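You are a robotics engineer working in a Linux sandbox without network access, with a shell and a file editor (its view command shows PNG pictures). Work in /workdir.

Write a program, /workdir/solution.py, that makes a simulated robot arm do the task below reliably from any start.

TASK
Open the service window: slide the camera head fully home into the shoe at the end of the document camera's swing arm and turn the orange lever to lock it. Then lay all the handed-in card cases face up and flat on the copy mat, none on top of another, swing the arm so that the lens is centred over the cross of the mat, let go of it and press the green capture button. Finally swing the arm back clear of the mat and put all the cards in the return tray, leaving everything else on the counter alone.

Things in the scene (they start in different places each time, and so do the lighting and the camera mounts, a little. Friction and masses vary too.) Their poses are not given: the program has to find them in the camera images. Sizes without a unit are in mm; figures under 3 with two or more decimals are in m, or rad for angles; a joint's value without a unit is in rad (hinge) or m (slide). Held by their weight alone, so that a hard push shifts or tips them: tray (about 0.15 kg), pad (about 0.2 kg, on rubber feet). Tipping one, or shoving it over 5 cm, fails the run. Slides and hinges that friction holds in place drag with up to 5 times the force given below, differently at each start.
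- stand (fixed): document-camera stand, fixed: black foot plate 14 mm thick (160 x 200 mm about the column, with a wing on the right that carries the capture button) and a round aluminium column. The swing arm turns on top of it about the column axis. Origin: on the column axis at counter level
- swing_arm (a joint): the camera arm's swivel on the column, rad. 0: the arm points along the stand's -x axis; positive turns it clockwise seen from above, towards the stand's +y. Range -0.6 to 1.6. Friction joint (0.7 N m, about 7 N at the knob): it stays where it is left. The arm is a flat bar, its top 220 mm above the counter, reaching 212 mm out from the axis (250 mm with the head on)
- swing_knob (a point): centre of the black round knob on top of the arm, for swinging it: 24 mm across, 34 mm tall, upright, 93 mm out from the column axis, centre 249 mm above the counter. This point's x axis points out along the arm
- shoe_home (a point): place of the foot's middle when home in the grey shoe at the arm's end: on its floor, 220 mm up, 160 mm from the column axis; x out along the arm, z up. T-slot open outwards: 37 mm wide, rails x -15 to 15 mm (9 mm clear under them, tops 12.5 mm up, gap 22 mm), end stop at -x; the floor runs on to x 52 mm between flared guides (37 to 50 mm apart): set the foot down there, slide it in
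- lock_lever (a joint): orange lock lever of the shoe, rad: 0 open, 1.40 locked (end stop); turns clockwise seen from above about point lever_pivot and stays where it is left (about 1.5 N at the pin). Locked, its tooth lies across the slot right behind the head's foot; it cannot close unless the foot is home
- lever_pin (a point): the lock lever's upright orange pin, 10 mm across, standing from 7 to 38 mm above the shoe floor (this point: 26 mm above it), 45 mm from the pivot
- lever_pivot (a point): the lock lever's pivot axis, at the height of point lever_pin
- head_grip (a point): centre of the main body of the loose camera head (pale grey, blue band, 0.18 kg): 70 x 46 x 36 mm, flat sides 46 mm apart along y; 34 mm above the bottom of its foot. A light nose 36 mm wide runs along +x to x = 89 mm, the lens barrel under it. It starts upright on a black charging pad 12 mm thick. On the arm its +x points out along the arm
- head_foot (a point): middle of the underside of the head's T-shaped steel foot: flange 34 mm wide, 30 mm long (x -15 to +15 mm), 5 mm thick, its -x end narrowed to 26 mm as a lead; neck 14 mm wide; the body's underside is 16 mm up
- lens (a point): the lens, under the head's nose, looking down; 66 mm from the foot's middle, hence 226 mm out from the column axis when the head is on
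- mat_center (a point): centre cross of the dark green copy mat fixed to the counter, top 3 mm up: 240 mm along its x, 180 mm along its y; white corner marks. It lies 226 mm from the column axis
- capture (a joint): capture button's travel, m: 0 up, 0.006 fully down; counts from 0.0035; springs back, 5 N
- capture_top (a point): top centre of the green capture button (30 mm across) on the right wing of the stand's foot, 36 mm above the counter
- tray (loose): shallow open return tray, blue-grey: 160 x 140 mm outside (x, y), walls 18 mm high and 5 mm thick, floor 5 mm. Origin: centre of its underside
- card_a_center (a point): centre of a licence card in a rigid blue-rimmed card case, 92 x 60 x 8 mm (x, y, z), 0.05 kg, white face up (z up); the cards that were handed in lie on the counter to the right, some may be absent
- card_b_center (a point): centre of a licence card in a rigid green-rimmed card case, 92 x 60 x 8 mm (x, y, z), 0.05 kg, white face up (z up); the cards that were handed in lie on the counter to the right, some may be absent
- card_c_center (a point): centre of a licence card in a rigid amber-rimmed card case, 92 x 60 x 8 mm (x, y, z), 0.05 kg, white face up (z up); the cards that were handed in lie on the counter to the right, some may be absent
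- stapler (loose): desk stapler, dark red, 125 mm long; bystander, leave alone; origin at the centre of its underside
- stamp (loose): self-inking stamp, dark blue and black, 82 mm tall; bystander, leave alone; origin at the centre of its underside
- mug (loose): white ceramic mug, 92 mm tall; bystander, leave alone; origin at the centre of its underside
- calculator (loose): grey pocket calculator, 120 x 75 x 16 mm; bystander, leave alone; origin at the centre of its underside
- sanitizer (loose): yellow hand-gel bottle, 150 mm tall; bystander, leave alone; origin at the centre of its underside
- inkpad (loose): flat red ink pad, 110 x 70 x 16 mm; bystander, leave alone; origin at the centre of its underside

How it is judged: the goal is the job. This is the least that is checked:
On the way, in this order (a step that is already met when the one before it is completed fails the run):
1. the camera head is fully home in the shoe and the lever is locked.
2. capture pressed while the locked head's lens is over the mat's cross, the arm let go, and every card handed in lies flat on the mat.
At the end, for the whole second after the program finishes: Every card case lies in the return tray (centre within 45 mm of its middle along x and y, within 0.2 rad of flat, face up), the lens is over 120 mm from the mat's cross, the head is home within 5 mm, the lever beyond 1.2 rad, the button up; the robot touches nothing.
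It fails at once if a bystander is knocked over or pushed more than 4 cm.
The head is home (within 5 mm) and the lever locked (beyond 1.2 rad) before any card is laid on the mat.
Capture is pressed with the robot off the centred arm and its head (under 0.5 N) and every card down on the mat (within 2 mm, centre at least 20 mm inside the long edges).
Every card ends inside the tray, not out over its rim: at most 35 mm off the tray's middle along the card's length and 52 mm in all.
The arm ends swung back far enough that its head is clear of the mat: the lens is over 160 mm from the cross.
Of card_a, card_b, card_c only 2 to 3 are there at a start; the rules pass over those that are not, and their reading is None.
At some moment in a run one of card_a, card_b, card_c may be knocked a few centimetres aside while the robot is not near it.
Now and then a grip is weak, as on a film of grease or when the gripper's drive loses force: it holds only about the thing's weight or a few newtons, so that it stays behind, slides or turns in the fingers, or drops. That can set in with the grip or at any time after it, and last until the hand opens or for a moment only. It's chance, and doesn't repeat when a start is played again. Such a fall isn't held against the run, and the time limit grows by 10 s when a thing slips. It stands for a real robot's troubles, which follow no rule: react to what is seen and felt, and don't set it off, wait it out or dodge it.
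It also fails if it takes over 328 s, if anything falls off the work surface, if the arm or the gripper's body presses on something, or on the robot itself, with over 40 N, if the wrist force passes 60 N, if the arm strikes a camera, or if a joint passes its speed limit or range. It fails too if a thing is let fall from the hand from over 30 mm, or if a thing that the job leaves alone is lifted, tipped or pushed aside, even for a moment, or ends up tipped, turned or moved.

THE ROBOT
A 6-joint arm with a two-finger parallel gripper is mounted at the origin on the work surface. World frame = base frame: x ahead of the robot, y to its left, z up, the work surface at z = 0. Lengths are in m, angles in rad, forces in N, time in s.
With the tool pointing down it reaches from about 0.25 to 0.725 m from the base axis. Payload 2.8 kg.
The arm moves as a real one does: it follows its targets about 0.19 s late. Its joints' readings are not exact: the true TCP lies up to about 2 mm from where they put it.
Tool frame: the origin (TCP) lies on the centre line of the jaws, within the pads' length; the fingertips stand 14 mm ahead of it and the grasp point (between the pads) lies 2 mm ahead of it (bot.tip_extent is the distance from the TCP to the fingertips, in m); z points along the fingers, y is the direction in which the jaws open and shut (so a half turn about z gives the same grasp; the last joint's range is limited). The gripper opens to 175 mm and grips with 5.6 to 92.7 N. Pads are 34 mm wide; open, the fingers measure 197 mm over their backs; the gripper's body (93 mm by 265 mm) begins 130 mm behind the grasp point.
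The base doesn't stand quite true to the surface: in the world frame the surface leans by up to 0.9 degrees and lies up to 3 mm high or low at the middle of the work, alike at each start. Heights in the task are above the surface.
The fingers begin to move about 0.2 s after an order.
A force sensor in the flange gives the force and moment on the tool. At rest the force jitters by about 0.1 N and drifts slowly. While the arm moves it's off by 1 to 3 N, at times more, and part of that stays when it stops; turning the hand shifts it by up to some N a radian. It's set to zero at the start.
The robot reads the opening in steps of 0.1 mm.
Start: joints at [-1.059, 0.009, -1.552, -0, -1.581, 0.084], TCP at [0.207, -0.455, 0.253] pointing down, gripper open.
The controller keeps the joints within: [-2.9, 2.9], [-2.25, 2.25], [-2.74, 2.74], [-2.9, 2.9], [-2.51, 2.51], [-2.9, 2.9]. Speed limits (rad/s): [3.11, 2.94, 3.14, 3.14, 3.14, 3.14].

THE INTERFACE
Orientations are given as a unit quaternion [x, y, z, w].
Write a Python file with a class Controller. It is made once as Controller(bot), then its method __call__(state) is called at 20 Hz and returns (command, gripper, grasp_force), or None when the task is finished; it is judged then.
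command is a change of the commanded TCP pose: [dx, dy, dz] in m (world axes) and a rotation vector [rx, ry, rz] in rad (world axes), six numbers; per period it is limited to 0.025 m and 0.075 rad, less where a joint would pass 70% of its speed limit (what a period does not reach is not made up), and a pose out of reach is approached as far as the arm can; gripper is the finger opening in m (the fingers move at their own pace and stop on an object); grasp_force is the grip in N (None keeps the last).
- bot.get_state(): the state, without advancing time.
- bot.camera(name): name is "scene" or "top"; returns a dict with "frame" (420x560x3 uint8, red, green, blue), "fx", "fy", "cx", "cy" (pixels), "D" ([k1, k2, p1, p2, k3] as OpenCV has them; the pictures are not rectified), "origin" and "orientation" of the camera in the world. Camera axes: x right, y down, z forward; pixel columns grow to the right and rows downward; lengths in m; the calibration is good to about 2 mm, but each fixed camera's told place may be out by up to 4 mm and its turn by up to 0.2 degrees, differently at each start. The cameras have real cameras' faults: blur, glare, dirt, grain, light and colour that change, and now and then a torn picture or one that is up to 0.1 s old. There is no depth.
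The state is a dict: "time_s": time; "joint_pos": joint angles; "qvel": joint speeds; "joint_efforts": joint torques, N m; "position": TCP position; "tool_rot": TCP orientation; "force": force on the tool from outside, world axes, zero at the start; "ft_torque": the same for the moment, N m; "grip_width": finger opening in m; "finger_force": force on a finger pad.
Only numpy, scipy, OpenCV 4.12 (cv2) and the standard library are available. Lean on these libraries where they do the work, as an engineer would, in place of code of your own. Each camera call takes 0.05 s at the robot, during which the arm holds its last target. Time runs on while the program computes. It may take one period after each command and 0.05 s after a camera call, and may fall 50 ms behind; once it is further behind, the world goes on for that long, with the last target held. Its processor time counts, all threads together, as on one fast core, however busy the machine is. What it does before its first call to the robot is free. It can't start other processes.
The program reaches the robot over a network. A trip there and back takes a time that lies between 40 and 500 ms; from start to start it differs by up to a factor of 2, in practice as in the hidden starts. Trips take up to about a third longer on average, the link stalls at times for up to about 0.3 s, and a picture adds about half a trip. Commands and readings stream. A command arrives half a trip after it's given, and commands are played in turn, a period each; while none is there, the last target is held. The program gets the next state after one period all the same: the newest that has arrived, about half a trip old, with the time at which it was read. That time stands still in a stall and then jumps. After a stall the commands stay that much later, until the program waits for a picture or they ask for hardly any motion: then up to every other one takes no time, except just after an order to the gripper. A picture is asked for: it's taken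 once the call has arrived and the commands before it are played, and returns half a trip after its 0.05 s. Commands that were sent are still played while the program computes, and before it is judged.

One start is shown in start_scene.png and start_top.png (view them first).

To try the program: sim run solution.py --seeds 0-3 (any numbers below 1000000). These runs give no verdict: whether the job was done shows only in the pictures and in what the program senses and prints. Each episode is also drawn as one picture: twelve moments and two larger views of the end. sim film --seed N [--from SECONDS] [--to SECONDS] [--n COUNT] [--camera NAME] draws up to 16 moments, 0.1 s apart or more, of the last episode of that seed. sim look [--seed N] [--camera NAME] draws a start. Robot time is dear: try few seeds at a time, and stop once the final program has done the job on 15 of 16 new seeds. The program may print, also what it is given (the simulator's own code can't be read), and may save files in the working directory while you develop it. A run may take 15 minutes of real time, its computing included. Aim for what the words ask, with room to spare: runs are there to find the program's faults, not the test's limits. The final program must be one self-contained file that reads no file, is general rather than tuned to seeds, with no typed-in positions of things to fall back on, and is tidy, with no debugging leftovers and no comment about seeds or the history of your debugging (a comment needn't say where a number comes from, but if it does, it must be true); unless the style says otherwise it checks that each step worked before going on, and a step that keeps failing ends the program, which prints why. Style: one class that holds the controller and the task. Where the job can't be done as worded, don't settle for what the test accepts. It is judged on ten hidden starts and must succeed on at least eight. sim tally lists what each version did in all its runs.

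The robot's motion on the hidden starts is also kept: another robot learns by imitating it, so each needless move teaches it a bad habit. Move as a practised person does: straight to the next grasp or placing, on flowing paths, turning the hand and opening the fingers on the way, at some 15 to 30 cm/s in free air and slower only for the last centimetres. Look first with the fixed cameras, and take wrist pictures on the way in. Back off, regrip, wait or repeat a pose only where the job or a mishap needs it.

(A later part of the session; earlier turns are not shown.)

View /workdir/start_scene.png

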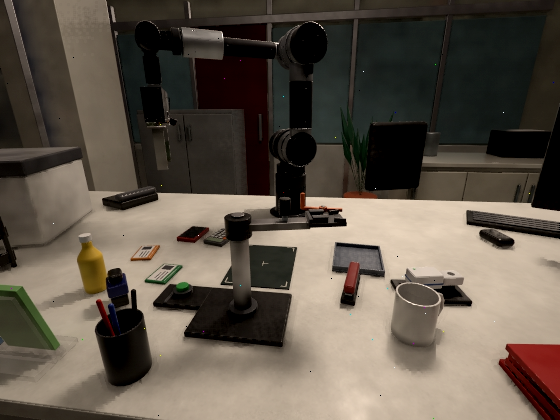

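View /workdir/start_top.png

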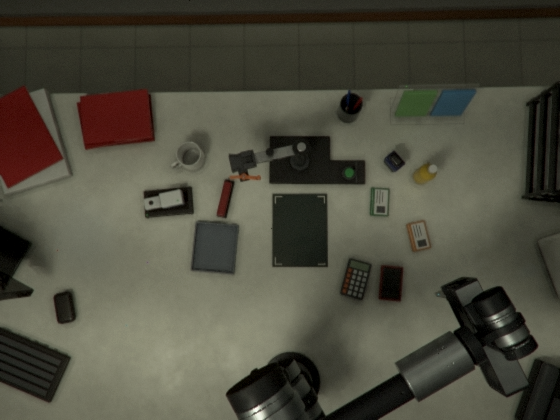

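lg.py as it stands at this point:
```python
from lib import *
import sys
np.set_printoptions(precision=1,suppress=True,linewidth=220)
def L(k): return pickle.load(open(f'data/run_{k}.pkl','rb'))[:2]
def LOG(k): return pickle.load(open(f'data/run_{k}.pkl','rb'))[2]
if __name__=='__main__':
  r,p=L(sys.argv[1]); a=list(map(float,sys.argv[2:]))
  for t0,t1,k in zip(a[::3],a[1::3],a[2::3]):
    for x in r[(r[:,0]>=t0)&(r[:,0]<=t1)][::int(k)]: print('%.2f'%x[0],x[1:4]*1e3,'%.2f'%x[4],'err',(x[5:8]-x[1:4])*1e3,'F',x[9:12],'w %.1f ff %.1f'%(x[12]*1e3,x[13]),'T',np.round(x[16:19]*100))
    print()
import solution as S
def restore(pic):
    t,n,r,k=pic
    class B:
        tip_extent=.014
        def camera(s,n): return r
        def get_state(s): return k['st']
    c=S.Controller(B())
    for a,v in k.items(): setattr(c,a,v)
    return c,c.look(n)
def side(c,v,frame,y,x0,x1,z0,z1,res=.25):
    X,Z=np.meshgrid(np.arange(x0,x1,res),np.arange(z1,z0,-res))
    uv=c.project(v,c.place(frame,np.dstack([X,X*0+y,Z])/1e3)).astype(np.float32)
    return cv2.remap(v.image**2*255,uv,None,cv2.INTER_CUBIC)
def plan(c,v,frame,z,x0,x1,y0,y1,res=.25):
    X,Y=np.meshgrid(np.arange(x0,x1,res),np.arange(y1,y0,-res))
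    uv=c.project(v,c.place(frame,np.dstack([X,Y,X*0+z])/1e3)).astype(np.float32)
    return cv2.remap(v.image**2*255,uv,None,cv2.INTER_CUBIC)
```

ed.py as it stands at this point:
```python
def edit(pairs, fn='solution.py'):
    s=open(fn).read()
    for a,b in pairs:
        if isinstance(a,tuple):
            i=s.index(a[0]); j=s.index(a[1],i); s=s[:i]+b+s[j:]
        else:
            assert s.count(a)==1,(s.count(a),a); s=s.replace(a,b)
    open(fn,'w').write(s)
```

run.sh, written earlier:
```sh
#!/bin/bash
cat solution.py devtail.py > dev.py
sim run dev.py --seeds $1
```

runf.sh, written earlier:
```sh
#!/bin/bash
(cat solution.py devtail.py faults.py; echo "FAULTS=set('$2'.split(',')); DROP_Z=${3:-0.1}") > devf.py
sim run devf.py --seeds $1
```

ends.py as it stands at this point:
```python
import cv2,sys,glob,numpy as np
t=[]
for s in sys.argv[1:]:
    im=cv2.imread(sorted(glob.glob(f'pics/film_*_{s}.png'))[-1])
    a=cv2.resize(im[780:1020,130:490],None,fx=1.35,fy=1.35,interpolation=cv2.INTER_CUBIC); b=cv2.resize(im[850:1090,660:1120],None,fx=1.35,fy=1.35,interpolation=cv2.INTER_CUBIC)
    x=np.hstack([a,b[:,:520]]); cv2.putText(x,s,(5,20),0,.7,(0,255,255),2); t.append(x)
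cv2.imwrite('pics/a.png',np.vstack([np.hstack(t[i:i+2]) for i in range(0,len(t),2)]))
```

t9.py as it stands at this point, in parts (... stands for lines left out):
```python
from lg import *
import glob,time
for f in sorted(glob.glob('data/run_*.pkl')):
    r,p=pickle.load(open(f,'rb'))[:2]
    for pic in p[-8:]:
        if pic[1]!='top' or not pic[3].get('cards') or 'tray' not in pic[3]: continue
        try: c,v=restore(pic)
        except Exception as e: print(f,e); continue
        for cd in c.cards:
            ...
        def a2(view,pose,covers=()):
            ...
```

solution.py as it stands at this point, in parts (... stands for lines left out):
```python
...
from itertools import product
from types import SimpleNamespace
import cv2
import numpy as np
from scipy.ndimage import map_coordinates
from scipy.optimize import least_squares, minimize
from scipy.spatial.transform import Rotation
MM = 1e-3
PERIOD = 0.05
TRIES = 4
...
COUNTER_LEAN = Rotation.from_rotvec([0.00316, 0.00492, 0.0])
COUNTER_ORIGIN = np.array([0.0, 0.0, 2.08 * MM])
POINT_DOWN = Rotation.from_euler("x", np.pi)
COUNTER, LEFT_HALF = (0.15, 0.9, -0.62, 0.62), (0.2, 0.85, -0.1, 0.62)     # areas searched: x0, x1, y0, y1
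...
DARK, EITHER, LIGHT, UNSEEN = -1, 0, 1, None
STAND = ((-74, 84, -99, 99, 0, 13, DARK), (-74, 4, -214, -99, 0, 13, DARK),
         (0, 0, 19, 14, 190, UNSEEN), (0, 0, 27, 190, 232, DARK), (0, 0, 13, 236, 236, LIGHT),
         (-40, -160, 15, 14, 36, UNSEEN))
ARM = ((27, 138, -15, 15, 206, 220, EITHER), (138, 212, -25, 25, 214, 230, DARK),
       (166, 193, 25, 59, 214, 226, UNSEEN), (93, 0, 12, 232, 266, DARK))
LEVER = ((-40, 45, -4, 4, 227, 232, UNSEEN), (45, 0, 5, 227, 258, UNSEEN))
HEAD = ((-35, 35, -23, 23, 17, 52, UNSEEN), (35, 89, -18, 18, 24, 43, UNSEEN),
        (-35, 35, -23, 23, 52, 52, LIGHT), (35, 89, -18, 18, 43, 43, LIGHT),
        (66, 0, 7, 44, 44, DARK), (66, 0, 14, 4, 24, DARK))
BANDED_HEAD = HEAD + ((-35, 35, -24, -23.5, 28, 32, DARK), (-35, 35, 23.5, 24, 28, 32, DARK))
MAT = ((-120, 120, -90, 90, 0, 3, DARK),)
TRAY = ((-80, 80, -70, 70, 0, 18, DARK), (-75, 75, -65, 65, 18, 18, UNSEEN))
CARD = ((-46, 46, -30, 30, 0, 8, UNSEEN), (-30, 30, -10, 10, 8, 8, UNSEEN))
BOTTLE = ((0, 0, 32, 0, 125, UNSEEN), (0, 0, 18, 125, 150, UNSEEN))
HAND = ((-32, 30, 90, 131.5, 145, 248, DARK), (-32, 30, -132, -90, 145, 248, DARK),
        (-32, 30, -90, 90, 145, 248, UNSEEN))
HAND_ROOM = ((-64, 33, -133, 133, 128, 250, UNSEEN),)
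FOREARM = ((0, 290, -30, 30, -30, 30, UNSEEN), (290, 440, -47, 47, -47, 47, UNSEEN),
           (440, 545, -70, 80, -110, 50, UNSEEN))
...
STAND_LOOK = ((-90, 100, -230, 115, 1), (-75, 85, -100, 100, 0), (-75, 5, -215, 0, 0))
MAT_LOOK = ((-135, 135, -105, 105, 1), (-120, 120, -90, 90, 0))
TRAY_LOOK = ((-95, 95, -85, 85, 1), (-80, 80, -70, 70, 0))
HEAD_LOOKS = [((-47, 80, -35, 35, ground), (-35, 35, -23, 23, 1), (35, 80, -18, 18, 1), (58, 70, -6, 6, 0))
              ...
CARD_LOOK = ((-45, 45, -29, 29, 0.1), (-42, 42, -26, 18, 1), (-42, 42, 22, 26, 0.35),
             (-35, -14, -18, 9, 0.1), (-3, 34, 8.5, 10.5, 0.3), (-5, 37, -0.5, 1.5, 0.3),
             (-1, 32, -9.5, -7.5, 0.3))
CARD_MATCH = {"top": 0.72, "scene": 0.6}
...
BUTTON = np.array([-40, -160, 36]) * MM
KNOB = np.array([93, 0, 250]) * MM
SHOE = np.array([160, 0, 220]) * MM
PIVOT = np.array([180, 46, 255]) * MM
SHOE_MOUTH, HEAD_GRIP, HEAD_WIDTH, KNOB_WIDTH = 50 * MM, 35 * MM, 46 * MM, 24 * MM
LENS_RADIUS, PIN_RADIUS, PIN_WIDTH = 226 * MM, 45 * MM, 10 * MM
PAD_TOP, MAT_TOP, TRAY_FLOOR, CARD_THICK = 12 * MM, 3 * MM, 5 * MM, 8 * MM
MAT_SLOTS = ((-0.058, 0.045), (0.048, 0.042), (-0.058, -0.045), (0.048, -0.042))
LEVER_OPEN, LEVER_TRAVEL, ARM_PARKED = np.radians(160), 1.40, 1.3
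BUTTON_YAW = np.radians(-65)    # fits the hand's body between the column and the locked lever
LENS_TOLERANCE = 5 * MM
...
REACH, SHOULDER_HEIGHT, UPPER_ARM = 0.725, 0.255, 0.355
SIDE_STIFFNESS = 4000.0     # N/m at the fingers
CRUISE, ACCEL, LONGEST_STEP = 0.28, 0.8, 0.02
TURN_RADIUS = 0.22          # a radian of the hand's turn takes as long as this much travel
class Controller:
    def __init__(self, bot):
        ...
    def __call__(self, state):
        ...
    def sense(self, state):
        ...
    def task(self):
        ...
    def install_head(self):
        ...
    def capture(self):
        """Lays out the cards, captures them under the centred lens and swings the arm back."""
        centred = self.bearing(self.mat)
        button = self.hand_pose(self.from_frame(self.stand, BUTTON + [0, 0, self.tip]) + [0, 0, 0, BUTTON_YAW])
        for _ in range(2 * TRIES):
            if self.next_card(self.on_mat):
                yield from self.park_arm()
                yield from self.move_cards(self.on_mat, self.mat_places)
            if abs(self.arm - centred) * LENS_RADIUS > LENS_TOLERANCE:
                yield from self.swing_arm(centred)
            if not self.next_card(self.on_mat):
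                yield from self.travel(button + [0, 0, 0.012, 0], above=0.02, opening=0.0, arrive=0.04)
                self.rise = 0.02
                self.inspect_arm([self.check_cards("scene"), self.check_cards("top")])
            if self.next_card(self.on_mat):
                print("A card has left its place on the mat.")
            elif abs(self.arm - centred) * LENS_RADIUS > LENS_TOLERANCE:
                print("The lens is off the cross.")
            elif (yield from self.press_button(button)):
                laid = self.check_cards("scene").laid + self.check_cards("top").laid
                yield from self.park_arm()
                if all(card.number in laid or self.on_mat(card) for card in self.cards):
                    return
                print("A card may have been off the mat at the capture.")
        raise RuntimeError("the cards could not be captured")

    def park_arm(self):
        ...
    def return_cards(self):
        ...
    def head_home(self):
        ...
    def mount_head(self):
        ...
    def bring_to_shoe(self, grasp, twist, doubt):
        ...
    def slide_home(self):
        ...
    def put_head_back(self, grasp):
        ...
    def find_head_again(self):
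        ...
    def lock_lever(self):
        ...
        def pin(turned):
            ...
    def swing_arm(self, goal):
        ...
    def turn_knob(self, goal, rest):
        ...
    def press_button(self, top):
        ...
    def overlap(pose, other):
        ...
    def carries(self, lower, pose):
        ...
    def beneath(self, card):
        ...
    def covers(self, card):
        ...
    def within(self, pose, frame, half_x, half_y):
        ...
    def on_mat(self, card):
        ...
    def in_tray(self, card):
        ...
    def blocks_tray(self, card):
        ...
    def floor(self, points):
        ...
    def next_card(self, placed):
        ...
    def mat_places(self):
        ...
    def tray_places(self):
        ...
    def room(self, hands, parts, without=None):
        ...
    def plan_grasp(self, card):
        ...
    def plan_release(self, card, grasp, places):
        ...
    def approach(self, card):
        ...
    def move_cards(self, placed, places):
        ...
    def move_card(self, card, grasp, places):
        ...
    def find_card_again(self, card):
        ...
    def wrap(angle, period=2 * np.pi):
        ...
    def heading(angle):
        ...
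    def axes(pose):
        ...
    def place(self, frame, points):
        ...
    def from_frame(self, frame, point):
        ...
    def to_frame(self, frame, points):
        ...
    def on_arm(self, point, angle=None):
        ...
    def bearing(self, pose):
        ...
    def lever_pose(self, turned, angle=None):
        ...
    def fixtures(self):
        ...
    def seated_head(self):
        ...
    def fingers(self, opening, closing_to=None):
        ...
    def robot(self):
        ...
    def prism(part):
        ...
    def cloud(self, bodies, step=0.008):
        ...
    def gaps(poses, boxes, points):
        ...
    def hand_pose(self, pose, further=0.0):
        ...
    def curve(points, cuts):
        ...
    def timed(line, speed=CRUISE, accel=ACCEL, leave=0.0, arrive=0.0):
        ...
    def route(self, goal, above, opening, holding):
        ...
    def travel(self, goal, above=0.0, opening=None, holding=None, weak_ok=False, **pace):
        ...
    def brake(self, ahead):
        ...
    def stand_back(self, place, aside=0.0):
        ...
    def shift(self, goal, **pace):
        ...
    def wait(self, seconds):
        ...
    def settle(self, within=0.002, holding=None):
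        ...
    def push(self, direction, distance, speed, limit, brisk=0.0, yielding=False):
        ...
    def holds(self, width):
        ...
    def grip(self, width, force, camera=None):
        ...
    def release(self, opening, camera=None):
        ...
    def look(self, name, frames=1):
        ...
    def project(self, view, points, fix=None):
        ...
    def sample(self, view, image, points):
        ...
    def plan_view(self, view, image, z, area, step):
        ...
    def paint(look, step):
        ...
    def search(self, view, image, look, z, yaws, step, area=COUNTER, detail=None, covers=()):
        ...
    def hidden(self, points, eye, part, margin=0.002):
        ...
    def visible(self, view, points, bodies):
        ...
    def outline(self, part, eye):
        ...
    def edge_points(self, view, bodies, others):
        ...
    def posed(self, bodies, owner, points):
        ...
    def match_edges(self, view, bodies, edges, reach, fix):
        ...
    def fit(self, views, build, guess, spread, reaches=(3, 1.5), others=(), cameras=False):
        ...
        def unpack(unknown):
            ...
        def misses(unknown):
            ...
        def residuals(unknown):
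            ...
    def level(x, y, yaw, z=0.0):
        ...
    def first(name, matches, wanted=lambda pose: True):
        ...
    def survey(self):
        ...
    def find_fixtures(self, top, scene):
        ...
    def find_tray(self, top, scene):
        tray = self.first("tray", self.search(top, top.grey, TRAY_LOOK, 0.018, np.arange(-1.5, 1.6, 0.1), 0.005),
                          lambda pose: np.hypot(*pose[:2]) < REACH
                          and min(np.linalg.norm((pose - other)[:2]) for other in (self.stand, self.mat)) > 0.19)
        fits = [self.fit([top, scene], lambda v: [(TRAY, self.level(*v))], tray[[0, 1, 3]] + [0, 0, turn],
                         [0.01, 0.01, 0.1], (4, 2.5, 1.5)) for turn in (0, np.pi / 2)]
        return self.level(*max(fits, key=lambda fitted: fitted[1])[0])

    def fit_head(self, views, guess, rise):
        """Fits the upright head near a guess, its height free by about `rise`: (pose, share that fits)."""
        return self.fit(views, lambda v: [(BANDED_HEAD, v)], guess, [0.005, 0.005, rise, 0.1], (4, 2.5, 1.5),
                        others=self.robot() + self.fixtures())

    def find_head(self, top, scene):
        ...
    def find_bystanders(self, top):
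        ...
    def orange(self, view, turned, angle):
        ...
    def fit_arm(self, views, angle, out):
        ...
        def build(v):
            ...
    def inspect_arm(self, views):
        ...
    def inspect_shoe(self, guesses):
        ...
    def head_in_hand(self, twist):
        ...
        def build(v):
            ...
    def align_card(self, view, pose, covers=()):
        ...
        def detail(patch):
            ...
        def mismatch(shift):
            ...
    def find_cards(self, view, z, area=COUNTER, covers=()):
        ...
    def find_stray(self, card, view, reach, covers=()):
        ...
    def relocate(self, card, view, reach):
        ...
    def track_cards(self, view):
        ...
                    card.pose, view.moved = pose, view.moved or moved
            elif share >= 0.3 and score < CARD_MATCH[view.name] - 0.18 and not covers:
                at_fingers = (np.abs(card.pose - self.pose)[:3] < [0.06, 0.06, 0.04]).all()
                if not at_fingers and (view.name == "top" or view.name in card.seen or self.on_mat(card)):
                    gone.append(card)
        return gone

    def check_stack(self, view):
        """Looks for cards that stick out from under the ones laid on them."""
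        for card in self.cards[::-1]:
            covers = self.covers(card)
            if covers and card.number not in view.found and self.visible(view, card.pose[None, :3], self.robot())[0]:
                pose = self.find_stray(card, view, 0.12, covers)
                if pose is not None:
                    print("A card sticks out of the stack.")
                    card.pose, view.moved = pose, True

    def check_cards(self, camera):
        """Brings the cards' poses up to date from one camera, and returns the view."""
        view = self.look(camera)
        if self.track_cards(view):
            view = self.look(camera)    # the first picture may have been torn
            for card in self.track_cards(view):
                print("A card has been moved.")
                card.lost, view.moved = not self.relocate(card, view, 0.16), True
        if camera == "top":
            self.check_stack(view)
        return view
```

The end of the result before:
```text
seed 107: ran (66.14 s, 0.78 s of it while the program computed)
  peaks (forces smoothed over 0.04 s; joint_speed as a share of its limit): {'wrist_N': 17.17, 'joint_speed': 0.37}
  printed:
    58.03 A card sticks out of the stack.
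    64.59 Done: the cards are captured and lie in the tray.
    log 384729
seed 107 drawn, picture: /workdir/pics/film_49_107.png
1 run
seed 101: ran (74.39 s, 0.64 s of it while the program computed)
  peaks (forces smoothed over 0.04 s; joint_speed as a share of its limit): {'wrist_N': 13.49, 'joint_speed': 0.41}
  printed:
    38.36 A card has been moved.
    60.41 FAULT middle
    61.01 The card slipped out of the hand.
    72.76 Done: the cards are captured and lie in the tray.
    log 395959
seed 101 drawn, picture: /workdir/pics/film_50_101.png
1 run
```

```bash
cd /workdir && ./runf.sh 101 middle; cat > zoom.py <<'EOF'
from lg import *
import sys
t=[]
for k in sys.argv[1:]:
    r,p=L(k); last=-9
    for pic in p:
        if pic[1]=='top' and pic[0]>p[-1][0]-26 and pic[3]['target'][2]>.09 and pic[3]['target'][0]<.3 and pic[0]>last+1:
            last=pic[0]; c,v=restore(pic); im=plan(c,v,c.tray,13,-100,100,-100,100,.5)[...,::-1].clip(0,255).astype(np.uint8).copy()
            cv2.putText(im,'%s %.1f'%(k,pic[0]),(5,20),0,.6,(0,255,255),2); t.append(im); print(k,pic[0],[c.to_frame(c.tray,cd.pose[:3])*1e3 for cd in c.cards])
cv2.imwrite('pics/a.png',np.hstack(t))
EOF
python3 zoom.py 384729 395959
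```

View /workdir/pics/a.png

```text
seed 101: ran (102.9 s, 1.39 s of it while the program computed)
  peaks (forces smoothed over 0.04 s; joint_speed as a share of its limit): {'wrist_N': 13.5, 'joint_speed': 0.41}
  printed:
    38.72 A card has been moved.
    60.92 FAULT middle
    67.28 The card slipped out of the hand.
    69.12 A card sticks out of the stack.
    70.17 The card slipped out of the hand.
    73.25 Little room beside the card: feeling the way down.
    82.41 A card has been moved.
    82.41 A card sticks out of the stack.
    87.68 Little room beside the card: feeling the way down.
    101.20 Done: the cards are captured and lie in the tray.
    log 395959
seed 101 drawn, picture: /workdir/pics/film_51_101.png
1 run
384729 58.0333 [array([ 1.2, -1.1,  5. ]), array([ 0.,  0., 13.])]
384729 64.5917 [array([21.8, 33.5,  5. ]), array([ 0.2, 19.7, 13. ])]
395959 101.2 [array([-9.6,  4.5,  5. ]), array([ 0.8, -4.3, 13. ]), array([ 0.,  0., 21.])]
```

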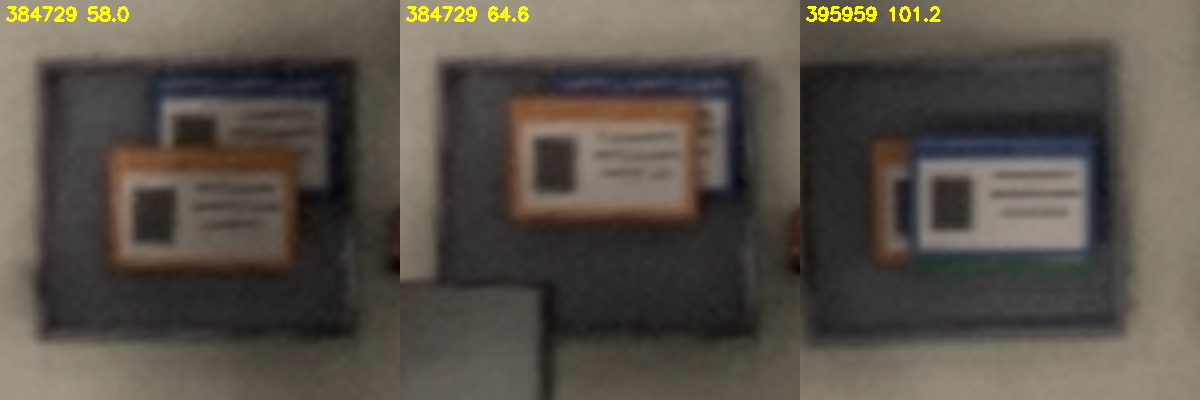

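```bash
cd /workdir && python3 - <<'EOF'
from lg import *
r,p=L('395959'); t=[]
for pic in p:
    if pic[1]=='top' and pic[0]>59:
        c,v=restore(pic); im=plan(c,v,c.tray,13,-110,110,-100,100,.7)[...,::-1].clip(0,255).astype(np.uint8).copy()
        for cd in c.cards:
            q=c.to_frame(c.tray,c.place(cd.pose,np.c_[c.prism(S.CARD[0])[0],[0]*4]))*1e3
            cv2.polylines(im,[np.c_[(q[:,0]+110)/.7,(100-q[:,1])/.7].astype(np.int32)],True,(0,0,255))
        cv2.putText(im,'%.1f'%(pic[0]),(5,20),0,.6,(0,255,255),2); t.append(im)
while len(t)%6: t.append(t[0]*0)
cv2.imwrite('pics/a.png',np.vstack([np.hstack(t[i:i+6]) for i in range(0,len(t),6)]))
EOF
python3 lg.py 395959 62.3 63.6 3 66 71 4
```

View /workdir/pics/a.png

```text
62.32 [436.2 142.2  70.3] -0.01 err [-2.9 85.2 -0.3] F [-2.6 -4.2  0.1] w 59.7 ff 19.9 T [  5.  -3. -19.]
62.47 [436.1 183.9  72. ] -0.00 err [-3.  83.1 -4.4] F [-1.9 -2.5 -0.1] w 59.7 ff 19.9 T [  4.  -3. -18.]
62.62 [436.1 225.6  72.9] 0.00 err [ -3.1  64.8 -13.2] F [-2.6 -1.8 -0.4] w 59.7 ff 19.9 T [  7.  -5. -19.]
62.77 [435.  262.2  70. ] 0.01 err [ -1.9  33.1 -25.4] F [-1.1 -2.2 -0.3] w 59.7 ff 19.9 T [ 21.  -5. -18.]
62.92 [434.  284.6  60.6] 0.01 err [ -1.   10.6 -25.2] F [-2.6 -1.8  0.9] w 59.7 ff 19.9 T [ 24.  -7. -17.]
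63.06 [434.  292.   47.9] 0.01 err [ -0.9   3.2 -16.1] F [-2.4 -3.5 -1.3] w 59.7 ff 19.9 T [  9.  -5. -19.]
63.22 [434.5 294.1  38.6] 0.01 err [-1.4  1.1 -7.6] F [-2.2 -2.6 -0.5] w 59.7 ff 19.9 T [  4.  -6. -16.]
63.36 [433.8 294.4  34. ] 0.01 err [-0.8  0.8 -3. ] F [-3.  -3.3 -0.3] w 59.7 ff 19.9 T [  6.  -7. -18.]

66.04 [511.8  -4.4  41.4] -0.17 err [ -0.8  -0.4 -20.5] F [-2.9 -2.5  0.4] w 80.0 ff 0.0 T [  3.  -5. -15.]
66.24 [510.8  -4.8  26. ] -0.17 err [ 0.3 -0.  -7.5] F [-2.6 -1.8  0.5] w 80.0 ff 0.0 T [  2.  -6. -13.]
66.58 [511.3  -5.1  19.7] -0.17 err [-0.3  0.3 -1.2] F [-2.2 -1.9  0.4] w 69.8 ff 0.0 T [  2.  -6. -14.]
66.78 [511.4  -5.2  19.6] -0.17 err [-0.3  0.3  7.9] F [-2.6 -1.9  2.9] w 59.7 ff 20.0 T [  7.   3. -17.]
66.98 [510.4  -5.2  20. ] -0.17 err [-3.1 10.3 29.9] F [-1.5 -2.1 -1.3] w 60.0 ff 1.5 T [  5. -13. -14.]
67.19 [508.9  -2.9  39.7] -0.17 err [-11.9  35.7  19.2] F [-1.3 -4.6  0.2] w 8.0 ff 0.0 T [-15. -12. -16.]
67.39 [503.9  21.   57.5] -0.16 err [-7.7 14.1  2. ] F [-2.6 -1.5  0.8] w 0.4 ff 0.0 T [ 14.  -3. -16.]
67.74 [496.6  34.1  59.7] -0.15 err [ 1.8 -5.9  3.3] F [-2.2 -2.6 -0. ] w 36.0 ff 0.0 T [  5.  -4. -14.]
67.93 [495.4  32.8  60.1] -0.15 err [ 10.9 -28.9  15.2] F [-3.  -0.9 -0.1] w 76.9 ff 0.0 T [ 16.   2. -14.]
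68.14 [503.   16.   71.4] -0.16 err [  6.3 -21.4  -9.1] F [-1.8 -2.4  0.7] w 79.9 ff 0.0 T [ -3. -10. -15.]
68.57 [509.4  -5.3  62.6] -0.18 err [ -0.1  -0.3 -21.5] F [-2.4 -2.7  0.2] w 80.0 ff 0.0 T [ -1.  -8. -14.]
68.76 [510.4  -5.6  52.6] -0.18 err [ -1.1  -0.  -27.9] F [-1.6 -1.8  1. ] w 80.0 ff 0.0 T [  3.  -8. -13.]
68.97 [508.9  -5.9  31.8] -0.18 err [  0.4   0.3 -12.6] F [-2.5 -1.3 -0.5] w 80.0 ff 0.0 T [  4.  -6. -14.]
69.43 [509.6  -5.9  19.6] -0.18 err [-0.3  0.3 -1.1] F [-2.2 -2.3  0.9] w 64.3 ff 0.0 T [  1.  -8. -15.]
69.63 [509.6  -5.9  19.5] -0.18 err [-0.3  0.3  7.4] F [-2.8 -2.1  3.4] w 59.7 ff 20.0 T [  3.   2. -16.]
69.83 [509.   -5.9  19.8] -0.18 err [-7.   1.8 34.1] F [-2.1 -2.1 -0.3] w 60.0 ff 1.0 T [  4. -20. -14.]
70.03 [506.   -6.   39.2] -0.17 err [-34.    7.9  20.4] F [-0.9 -2.2 -0.2] w 14.5 ff 0.0 T [  4. -16. -15.]
70.22 [490.   -3.2  58.8] -0.14 err [-25.2   6.6   5.6] F [-2.4 -2.9  0.8] w 0.4 ff 0.0 T [  4.  -3. -14.]
70.58 [467.3   2.3  65.3] -0.10 err [-3.4  3.2 -0.7] F [-2.4 -2.1  0.2] w 21.9 ff 0.0 T [  4.  -3. -14.]
70.78 [464.8   3.7  64.6] -0.09 err [-9.2 18.3  1.8] F [-2.6 -2.8 -0.3] w 72.6 ff 0.0 T [  0.  -7. -15.]
70.98 [459.4  13.9  65.8] -0.02 err [-18.1  36.8   3.7] F [-2.2 -3.6  0.1] w 109.3 ff 0.0 T [ -3.  -7. -19.]
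```

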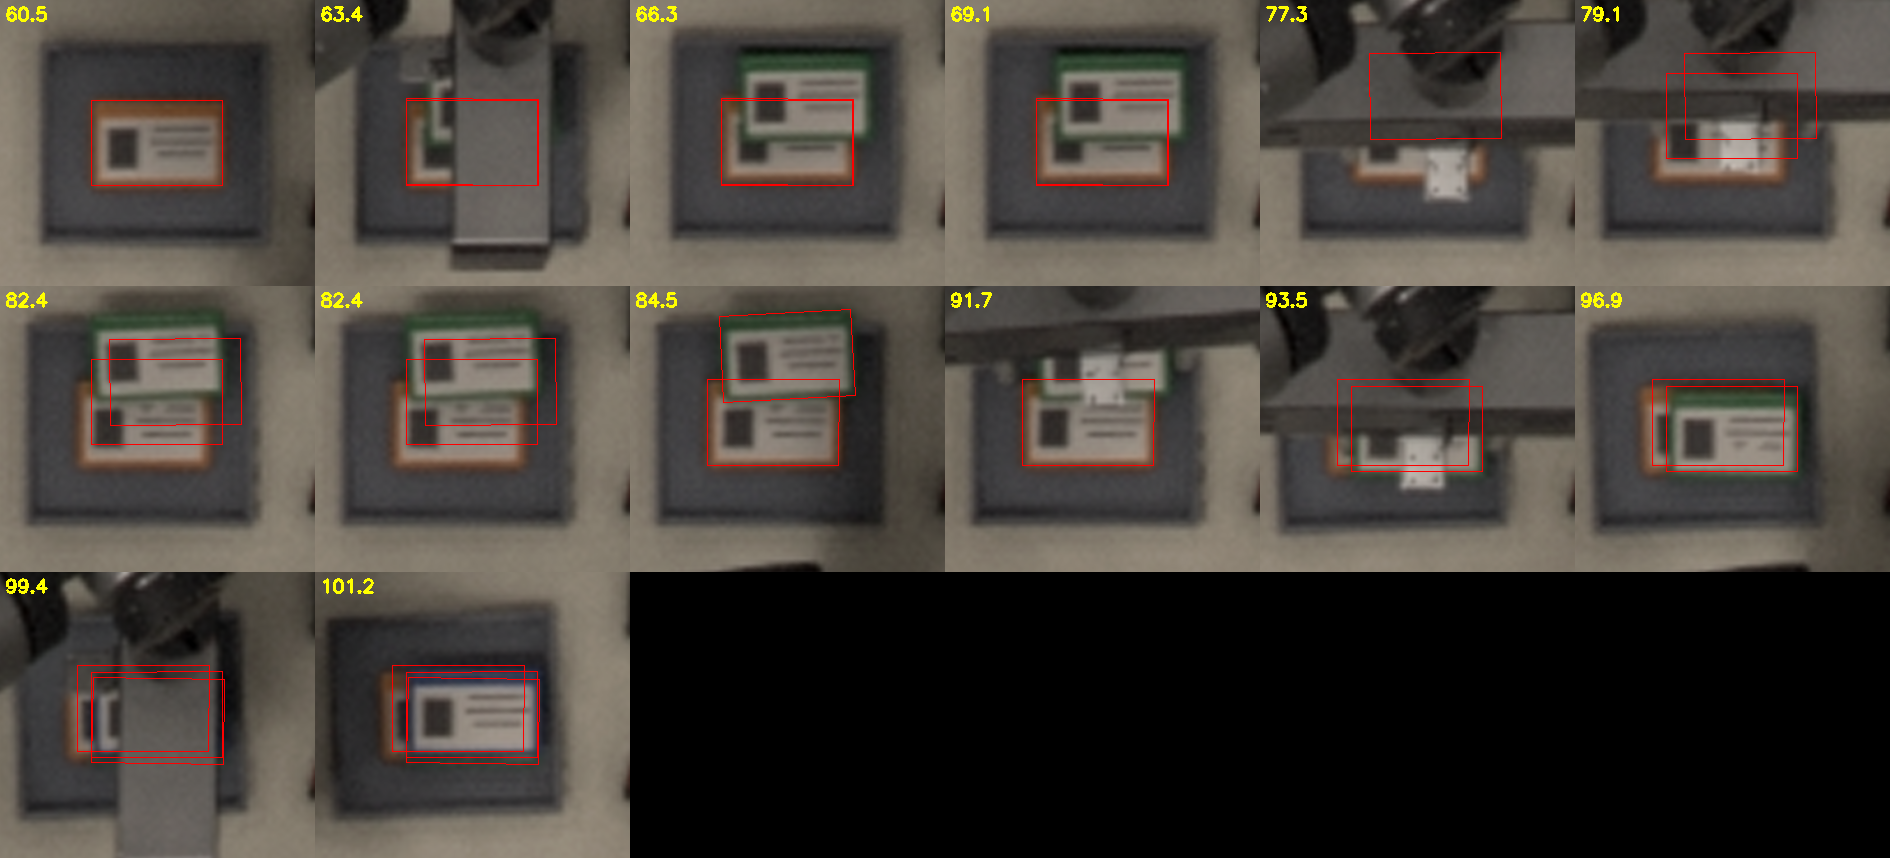

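```bash
cd /workdir && cat > e6.py <<'EOF'
from ed import edit
edit([(('    def check_stack(self','    def check_cards'),
'''    def check_stack(self, view):
        """Looks for a card that sticks out of a stack. Of two cards, the upper one shows its whole face."""
        for card in self.cards[::-1]:
            covers = self.covers(card)
            if not covers or card.number in view.found or not self.visible(view, card.pose[None, :3], self.robot())[0]:
                continue
            pose = self.find_stray(card, view, 0.12, covers)
            if pose is not None:
                print("A card sticks out of the stack.")
                view.moved = True
                upper = next(other for other in self.cards[::-1] if self.overlap(card.pose, other.pose))
                if self.align_card(view, pose)[0] > self.align_card(view, upper.pose)[0]:
                    upper.lost = not self.relocate(upper, view, 0.12)
                    return
                card.pose = pose

'''),
('''            self.check_cards("top")
            if not self.next_card(self.in_tray):''','''            self.tray, _ = self.fit_tray([self.check_cards("top")], self.tray, (6, 3, 1.5))
            if not self.next_card(self.in_tray):'''),
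(('        fits = [self.fit([top, scene], lambda v: [(TRAY','    def fit_head'),
'''        fits = [self.fit_tray([top, scene], tray + [0, 0, 0, turn], (4, 2.5, 1.5)) for turn in (0, np.pi / 2)]
        return max(fits, key=lambda fitted: fitted[1])[0]

    def fit_tray(self, views, guess, reaches):
        found, share = self.fit(views, lambda v: [(TRAY, self.level(*v))], guess[[0, 1, 3]], [0.01, 0.01, 0.1],
                                reaches, others=self.robot())
        return self.level(*found), share

'''),
])
EOF
python3 e6.py; python3 t9.py | grep -v '\[\]$'; python3 - <<'EOF'
from lg import *
import glob
for f in sorted(glob.glob('data/run_*.pkl')):
    r,p=pickle.load(open(f,'rb'))[:2]
    pic=p[-1]
    if pic[1]!='top' or pic[0]<40: continue
    c,v=restore(pic); t,s=c.fit_tray([v],c.tray,(6,3,1.5)); print(f,(t-c.tray)*1e3,round(s,2))
r,p=L('395959')
for pic in p:
    if pic[1]=='top' and 66<pic[0]<70:
        c,v=restore(pic); c.check_cards('top'); print(pic[0],[(cd.number,c.to_frame(c.tray,cd.pose[:3])*1e3,cd.lost) for cd in c.cards])
EOF
```

```text
A card sticks out of the stack.
384729 58.0 2 0.10s [(0.92, 1.0), (0.92, 0.64), (0.67, 1.0)] [array([23.3, 32.8,  0. ,  1.7]), array([ 0.7, -5. ,  0. , -8.9])]
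389146 57.3 2 0.11s [(0.55, 0.59), (0.43, 1.0), (0.42, 1.0)] [array([ 8.6, -0.3,  0. , -1. ])]
data/run_379686.pkl [-1.  -0.9  0.  -9.2] 0.74
data/run_380180.pkl [-0.5 -0.   0.  -2.2] 0.83
data/run_384729.pkl [-2.   0.8  0.   1.8] 0.77
data/run_388130.pkl [-0.1  0.4  0.   3.2] 0.81
data/run_389146.pkl [  1.4  -1.7   0.  -21.9] 0.71
data/run_389718.pkl [-1.4 -1.9  0.  14.3] 0.6
data/run_390859.pkl [-0.4 -0.2  0.   4.2] 0.79
data/run_395959.pkl [-19.2   0.4   0.   41. ] 0.82
data/run_395980.pkl [-4.6  1.9  0.  -3.3] 0.46
data/run_404027.pkl [-2.   0.3  0.  27.1] 0.76
data/run_410474.pkl [ 0.5  3.7  0.  27.6] 0.69
data/run_416799.pkl [-0.  -0.2  0.  -4.3] 0.79
A card sticks out of the stack.
66.2917 [(0, array([0.2, 0.6, 5. ]), False), (2, array([12.4, 32.7,  5. ]), False)]
A card sticks out of the stack.
69.1167 [(0, array([0.2, 0.6, 5. ]), False), (2, array([12.5, 32.6,  5. ]), False)]
```

```bash
cd /workdir && ./runf.sh 101 middle; python3 zoom.py 395959; awk 'length>120{print FNR": "length}' solution.py
```

View /workdir/pics/a.png

```text
seed 101: ran (95.26 s, 1.22 s of it while the program computed)
  peaks (forces smoothed over 0.04 s; joint_speed as a share of its limit): {'wrist_N': 16.3, 'joint_speed': 0.4}
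  printed:
    38.36 A card has been moved.
    60.43 FAULT middle
    70.32 A card has been moved.
    70.32 A card sticks out of the stack.
    73.42 Little room beside the card: feeling the way down.
    80.10 Little room beside the card: feeling the way down.
    93.62 Done: the cards are captured and lie in the tray.
    log 395959
seed 101 drawn, picture: /workdir/pics/film_52_101.png
1 run
395959 70.3167 [array([0.2, 0.6, 5. ]), array([ 0.,  0., 13.]), array([ 0.,  0., 21.])]
395959 93.6167 [array([-1.5, -2. ,  5. ]), array([ 0.9, -0.9, 13. ]), array([ 0.,  0., 21.])]
```

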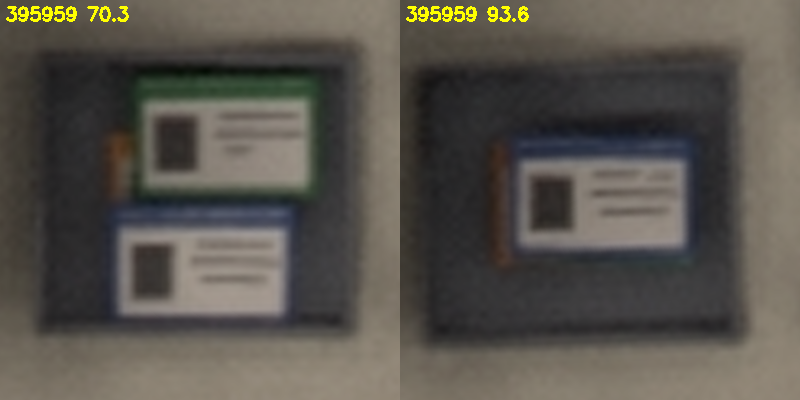

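```bash
cd /workdir && md5sum solution.py; sim run solution.py --seeds 200-203; sim run solution.py --seeds 204-207; python3 ends.py 200 201 202 203 204 205 206 207
```

View /workdir/pics/a.png

```text
c0ecddda5abe9013690ff0a3c7161b1e  solution.py
seed 200: ran (69.36 s, 0.73 s of it while the program computed)
  peaks (forces smoothed over 0.04 s; joint_speed as a share of its limit): {'wrist_N': 18.58, 'joint_speed': 0.37}
  printed:
    Done: the cards are captured and lie in the tray.
seed 201: ran (72.48 s, 1.06 s of it while the program computed)
  peaks (forces smoothed over 0.04 s; joint_speed as a share of its limit): {'wrist_N': 21.01, 'joint_speed': 0.38}
  printed:
    A card has been moved.
    Done: the cards are captured and lie in the tray.
seed 202: ran (80.77 s, 0.72 s of it while the program computed)
  peaks (forces smoothed over 0.04 s; joint_speed as a share of its limit): {'wrist_N': 17.85, 'joint_speed': 0.36}
  printed:
    A card has been moved.
    A card has left its place on the mat.
    Done: the cards are captured and lie in the tray.
seed 203: ran (64.52 s, 1.18 s of it while the program computed)
  peaks (forces smoothed over 0.04 s; joint_speed as a share of its limit): {'wrist_N': 20.12, 'joint_speed': 0.38}
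  printed:
    A card has been moved.
    A card has been moved.
    A card has been moved.
    A card has been moved.
    Done: the cards are captured and lie in the tray.
seed 200 drawn, picture: /workdir/pics/film_56_200.png
seed 201 drawn, picture: /workdir/pics/film_56_201.png
seed 202 drawn, picture: /workdir/pics/film_56_202.png
seed 203 drawn, picture: /workdir/pics/film_56_203.png
4 run
seed 204: ran (61.46 s, 0.98 s of it while the program computed)
  peaks (forces smoothed over 0.04 s; joint_speed as a share of its limit): {'wrist_N': 16.65, 'joint_speed': 0.37}
  printed:
    A card has been moved.
    Done: the cards are captured and lie in the tray.
seed 205: ran (61.02 s, 0.78 s of it while the program computed)
  peaks (forces smoothed over 0.04 s; joint_speed as a share of its limit): {'wrist_N': 18.27, 'joint_speed': 0.37}
  printed:
    A card has been moved.
    Done: the cards are captured and lie in the tray.
seed 206: ran (60.38 s, 0.72 s of it while the program computed)
  peaks (forces smoothed over 0.04 s; joint_speed as a share of its limit): {'wrist_N': 13.27, 'joint_speed': 0.37}
  printed:
    Done: the cards are captured and lie in the tray.
seed 207: ran (72.1 s, 0.97 s of it while the program computed)
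  peaks (forces smoothed over 0.04 s; joint_speed as a share of its limit): {'wrist_N': 16.78, 'joint_speed': 0.37}
  printed:
    A card has been moved.
    Done: the cards are captured and lie in the tray.
seed 204 drawn, picture: /workdir/pics/film_60_204.png
seed 205 drawn, picture: /workdir/pics/film_60_205.png
seed 206 drawn, picture: /workdir/pics/film_60_206.png
seed 207 drawn, picture: /workdir/pics/film_60_207.png
4 run
```

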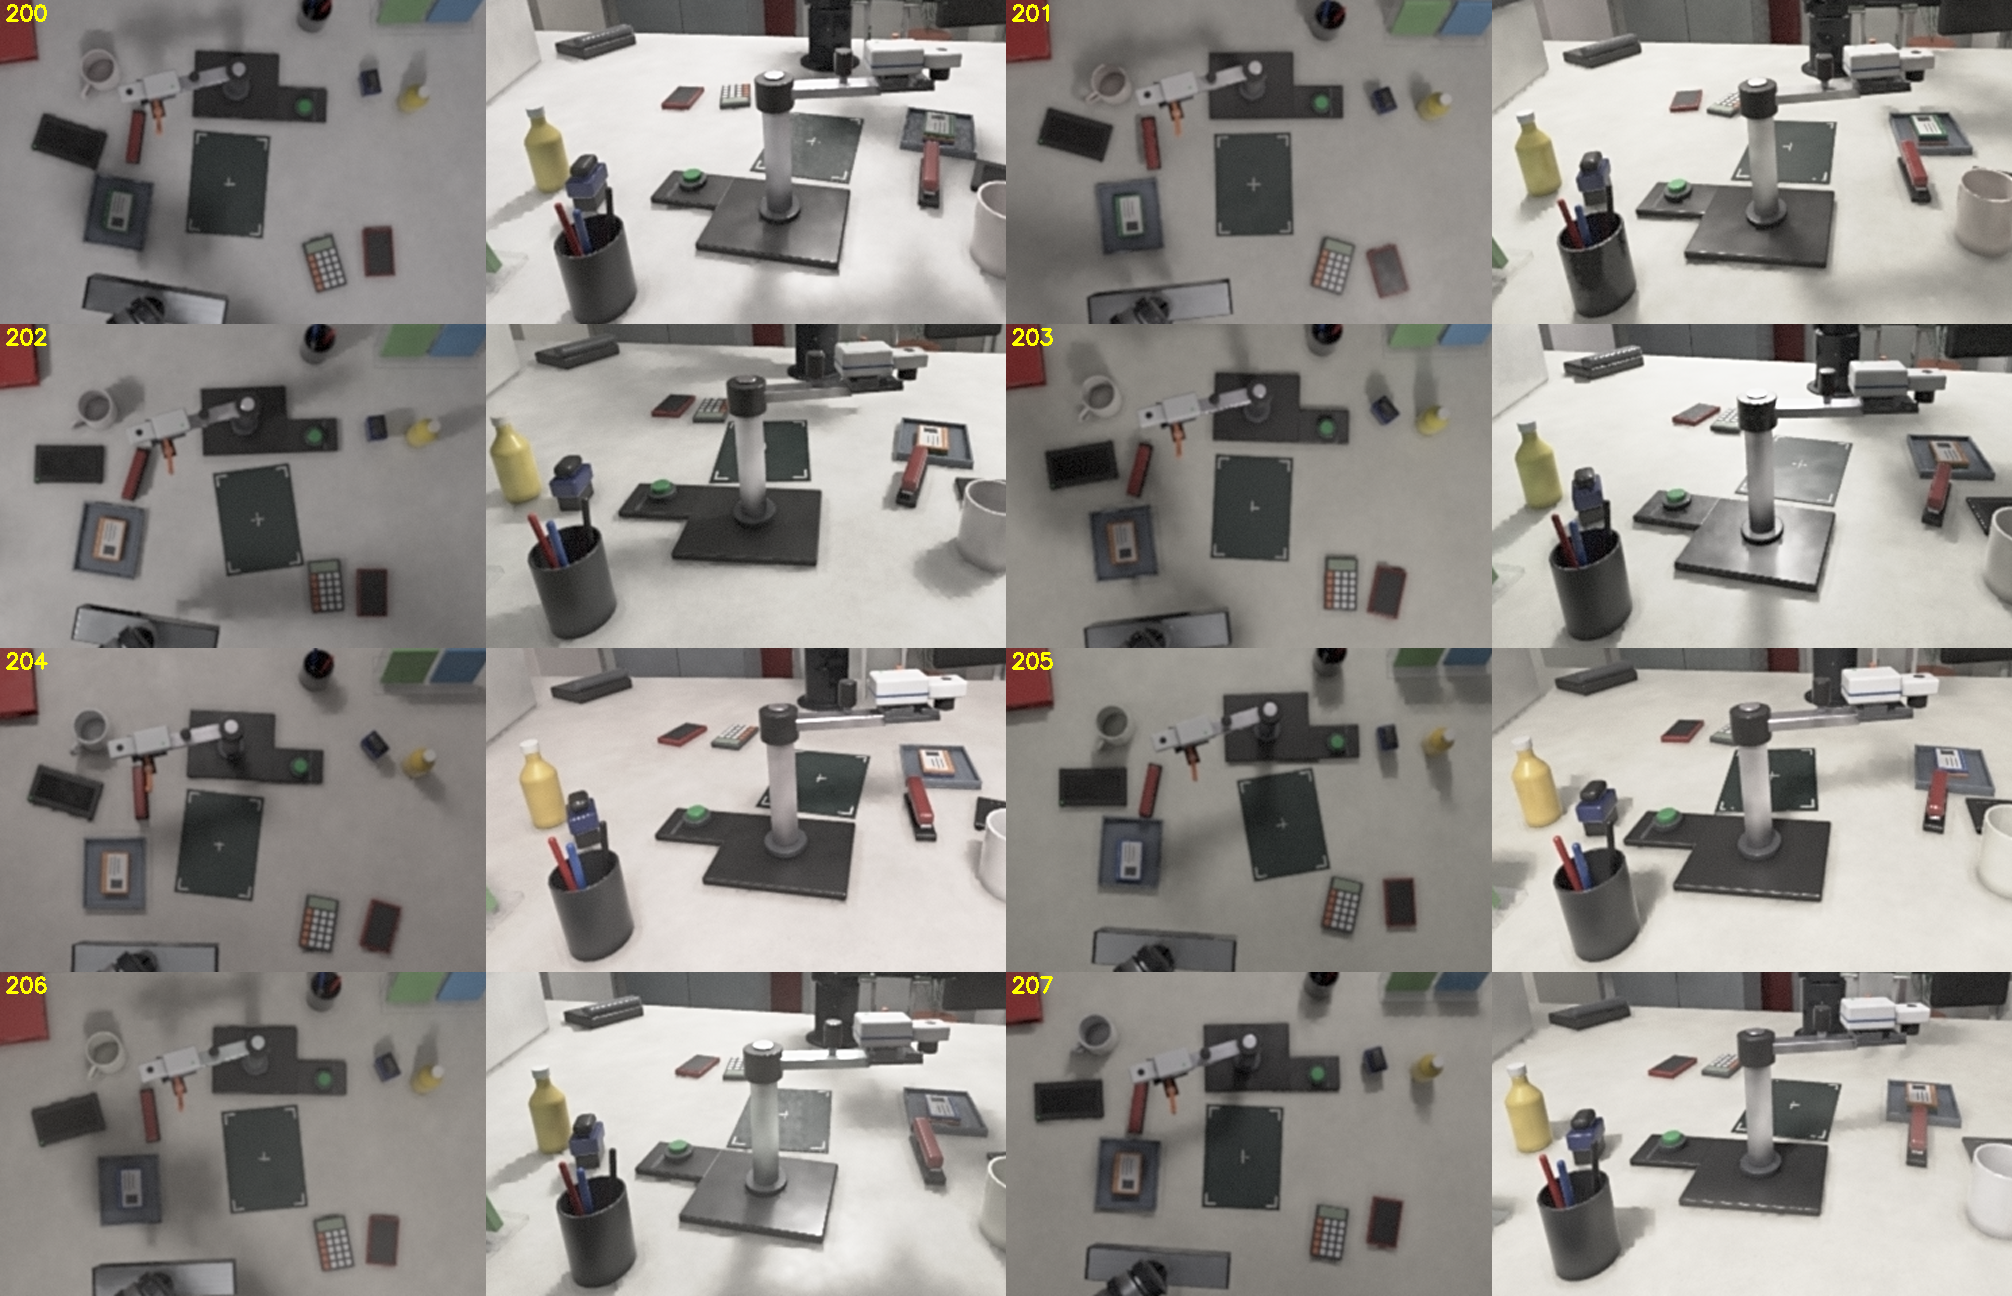

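```bash
cd /workdir && cat > caps.py <<'EOF'
import cv2,sys,subprocess,numpy as np
def film(s,a,b,n,cam):
    o=subprocess.run(f'sim film --seed {s} --from {a} --to {b} --n {n} --camera {cam}',shell=True,capture_output=True,text=True).stdout
    return cv2.imread(o.split('picture:')[-1].strip())
rows=[]
for a in sys.argv[1:]:
    s,T=a.split(':'); T=float(T)
    im=film(s,T-31,T-16,16,'top')
    rows.append(np.hstack([im[225*(i//4)+55:225*(i//4)+150,300*(i%4)+125:300*(i%4)+200] for i in range(16)]))
    cv2.putText(rows[-1],s,(2,12),0,.45,(0,255,255),1)
cv2.imwrite('pics/a.png',cv2.resize(np.vstack(rows),None,fx=1.65,fy=1.65,interpolation=cv2.INTER_CUBIC))
EOF
python3 caps.py 200:69.4 201:72.5 202:80.8 203:64.5 204:61.5 205:61 206:60.4 207:72.1; ./run.sh 203
```

View /workdir/pics/a.png

```text
seed 203: ran (67.5 s, 1.23 s of it while the program computed)
  peaks (forces smoothed over 0.04 s; joint_speed as a share of its limit): {'wrist_N': 19.78, 'joint_speed': 0.37}
  printed:
    16.98 A card has been moved.
    39.00 A card has been moved.
    40.76 A card has been moved.
    49.38 A card has been moved.
    59.69 The card slipped out of the hand.
    65.87 Done: the cards are captured and lie in the tray.
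    log 419522
seed 203 drawn, picture: /workdir/pics/film_61_203.png
1 run
```

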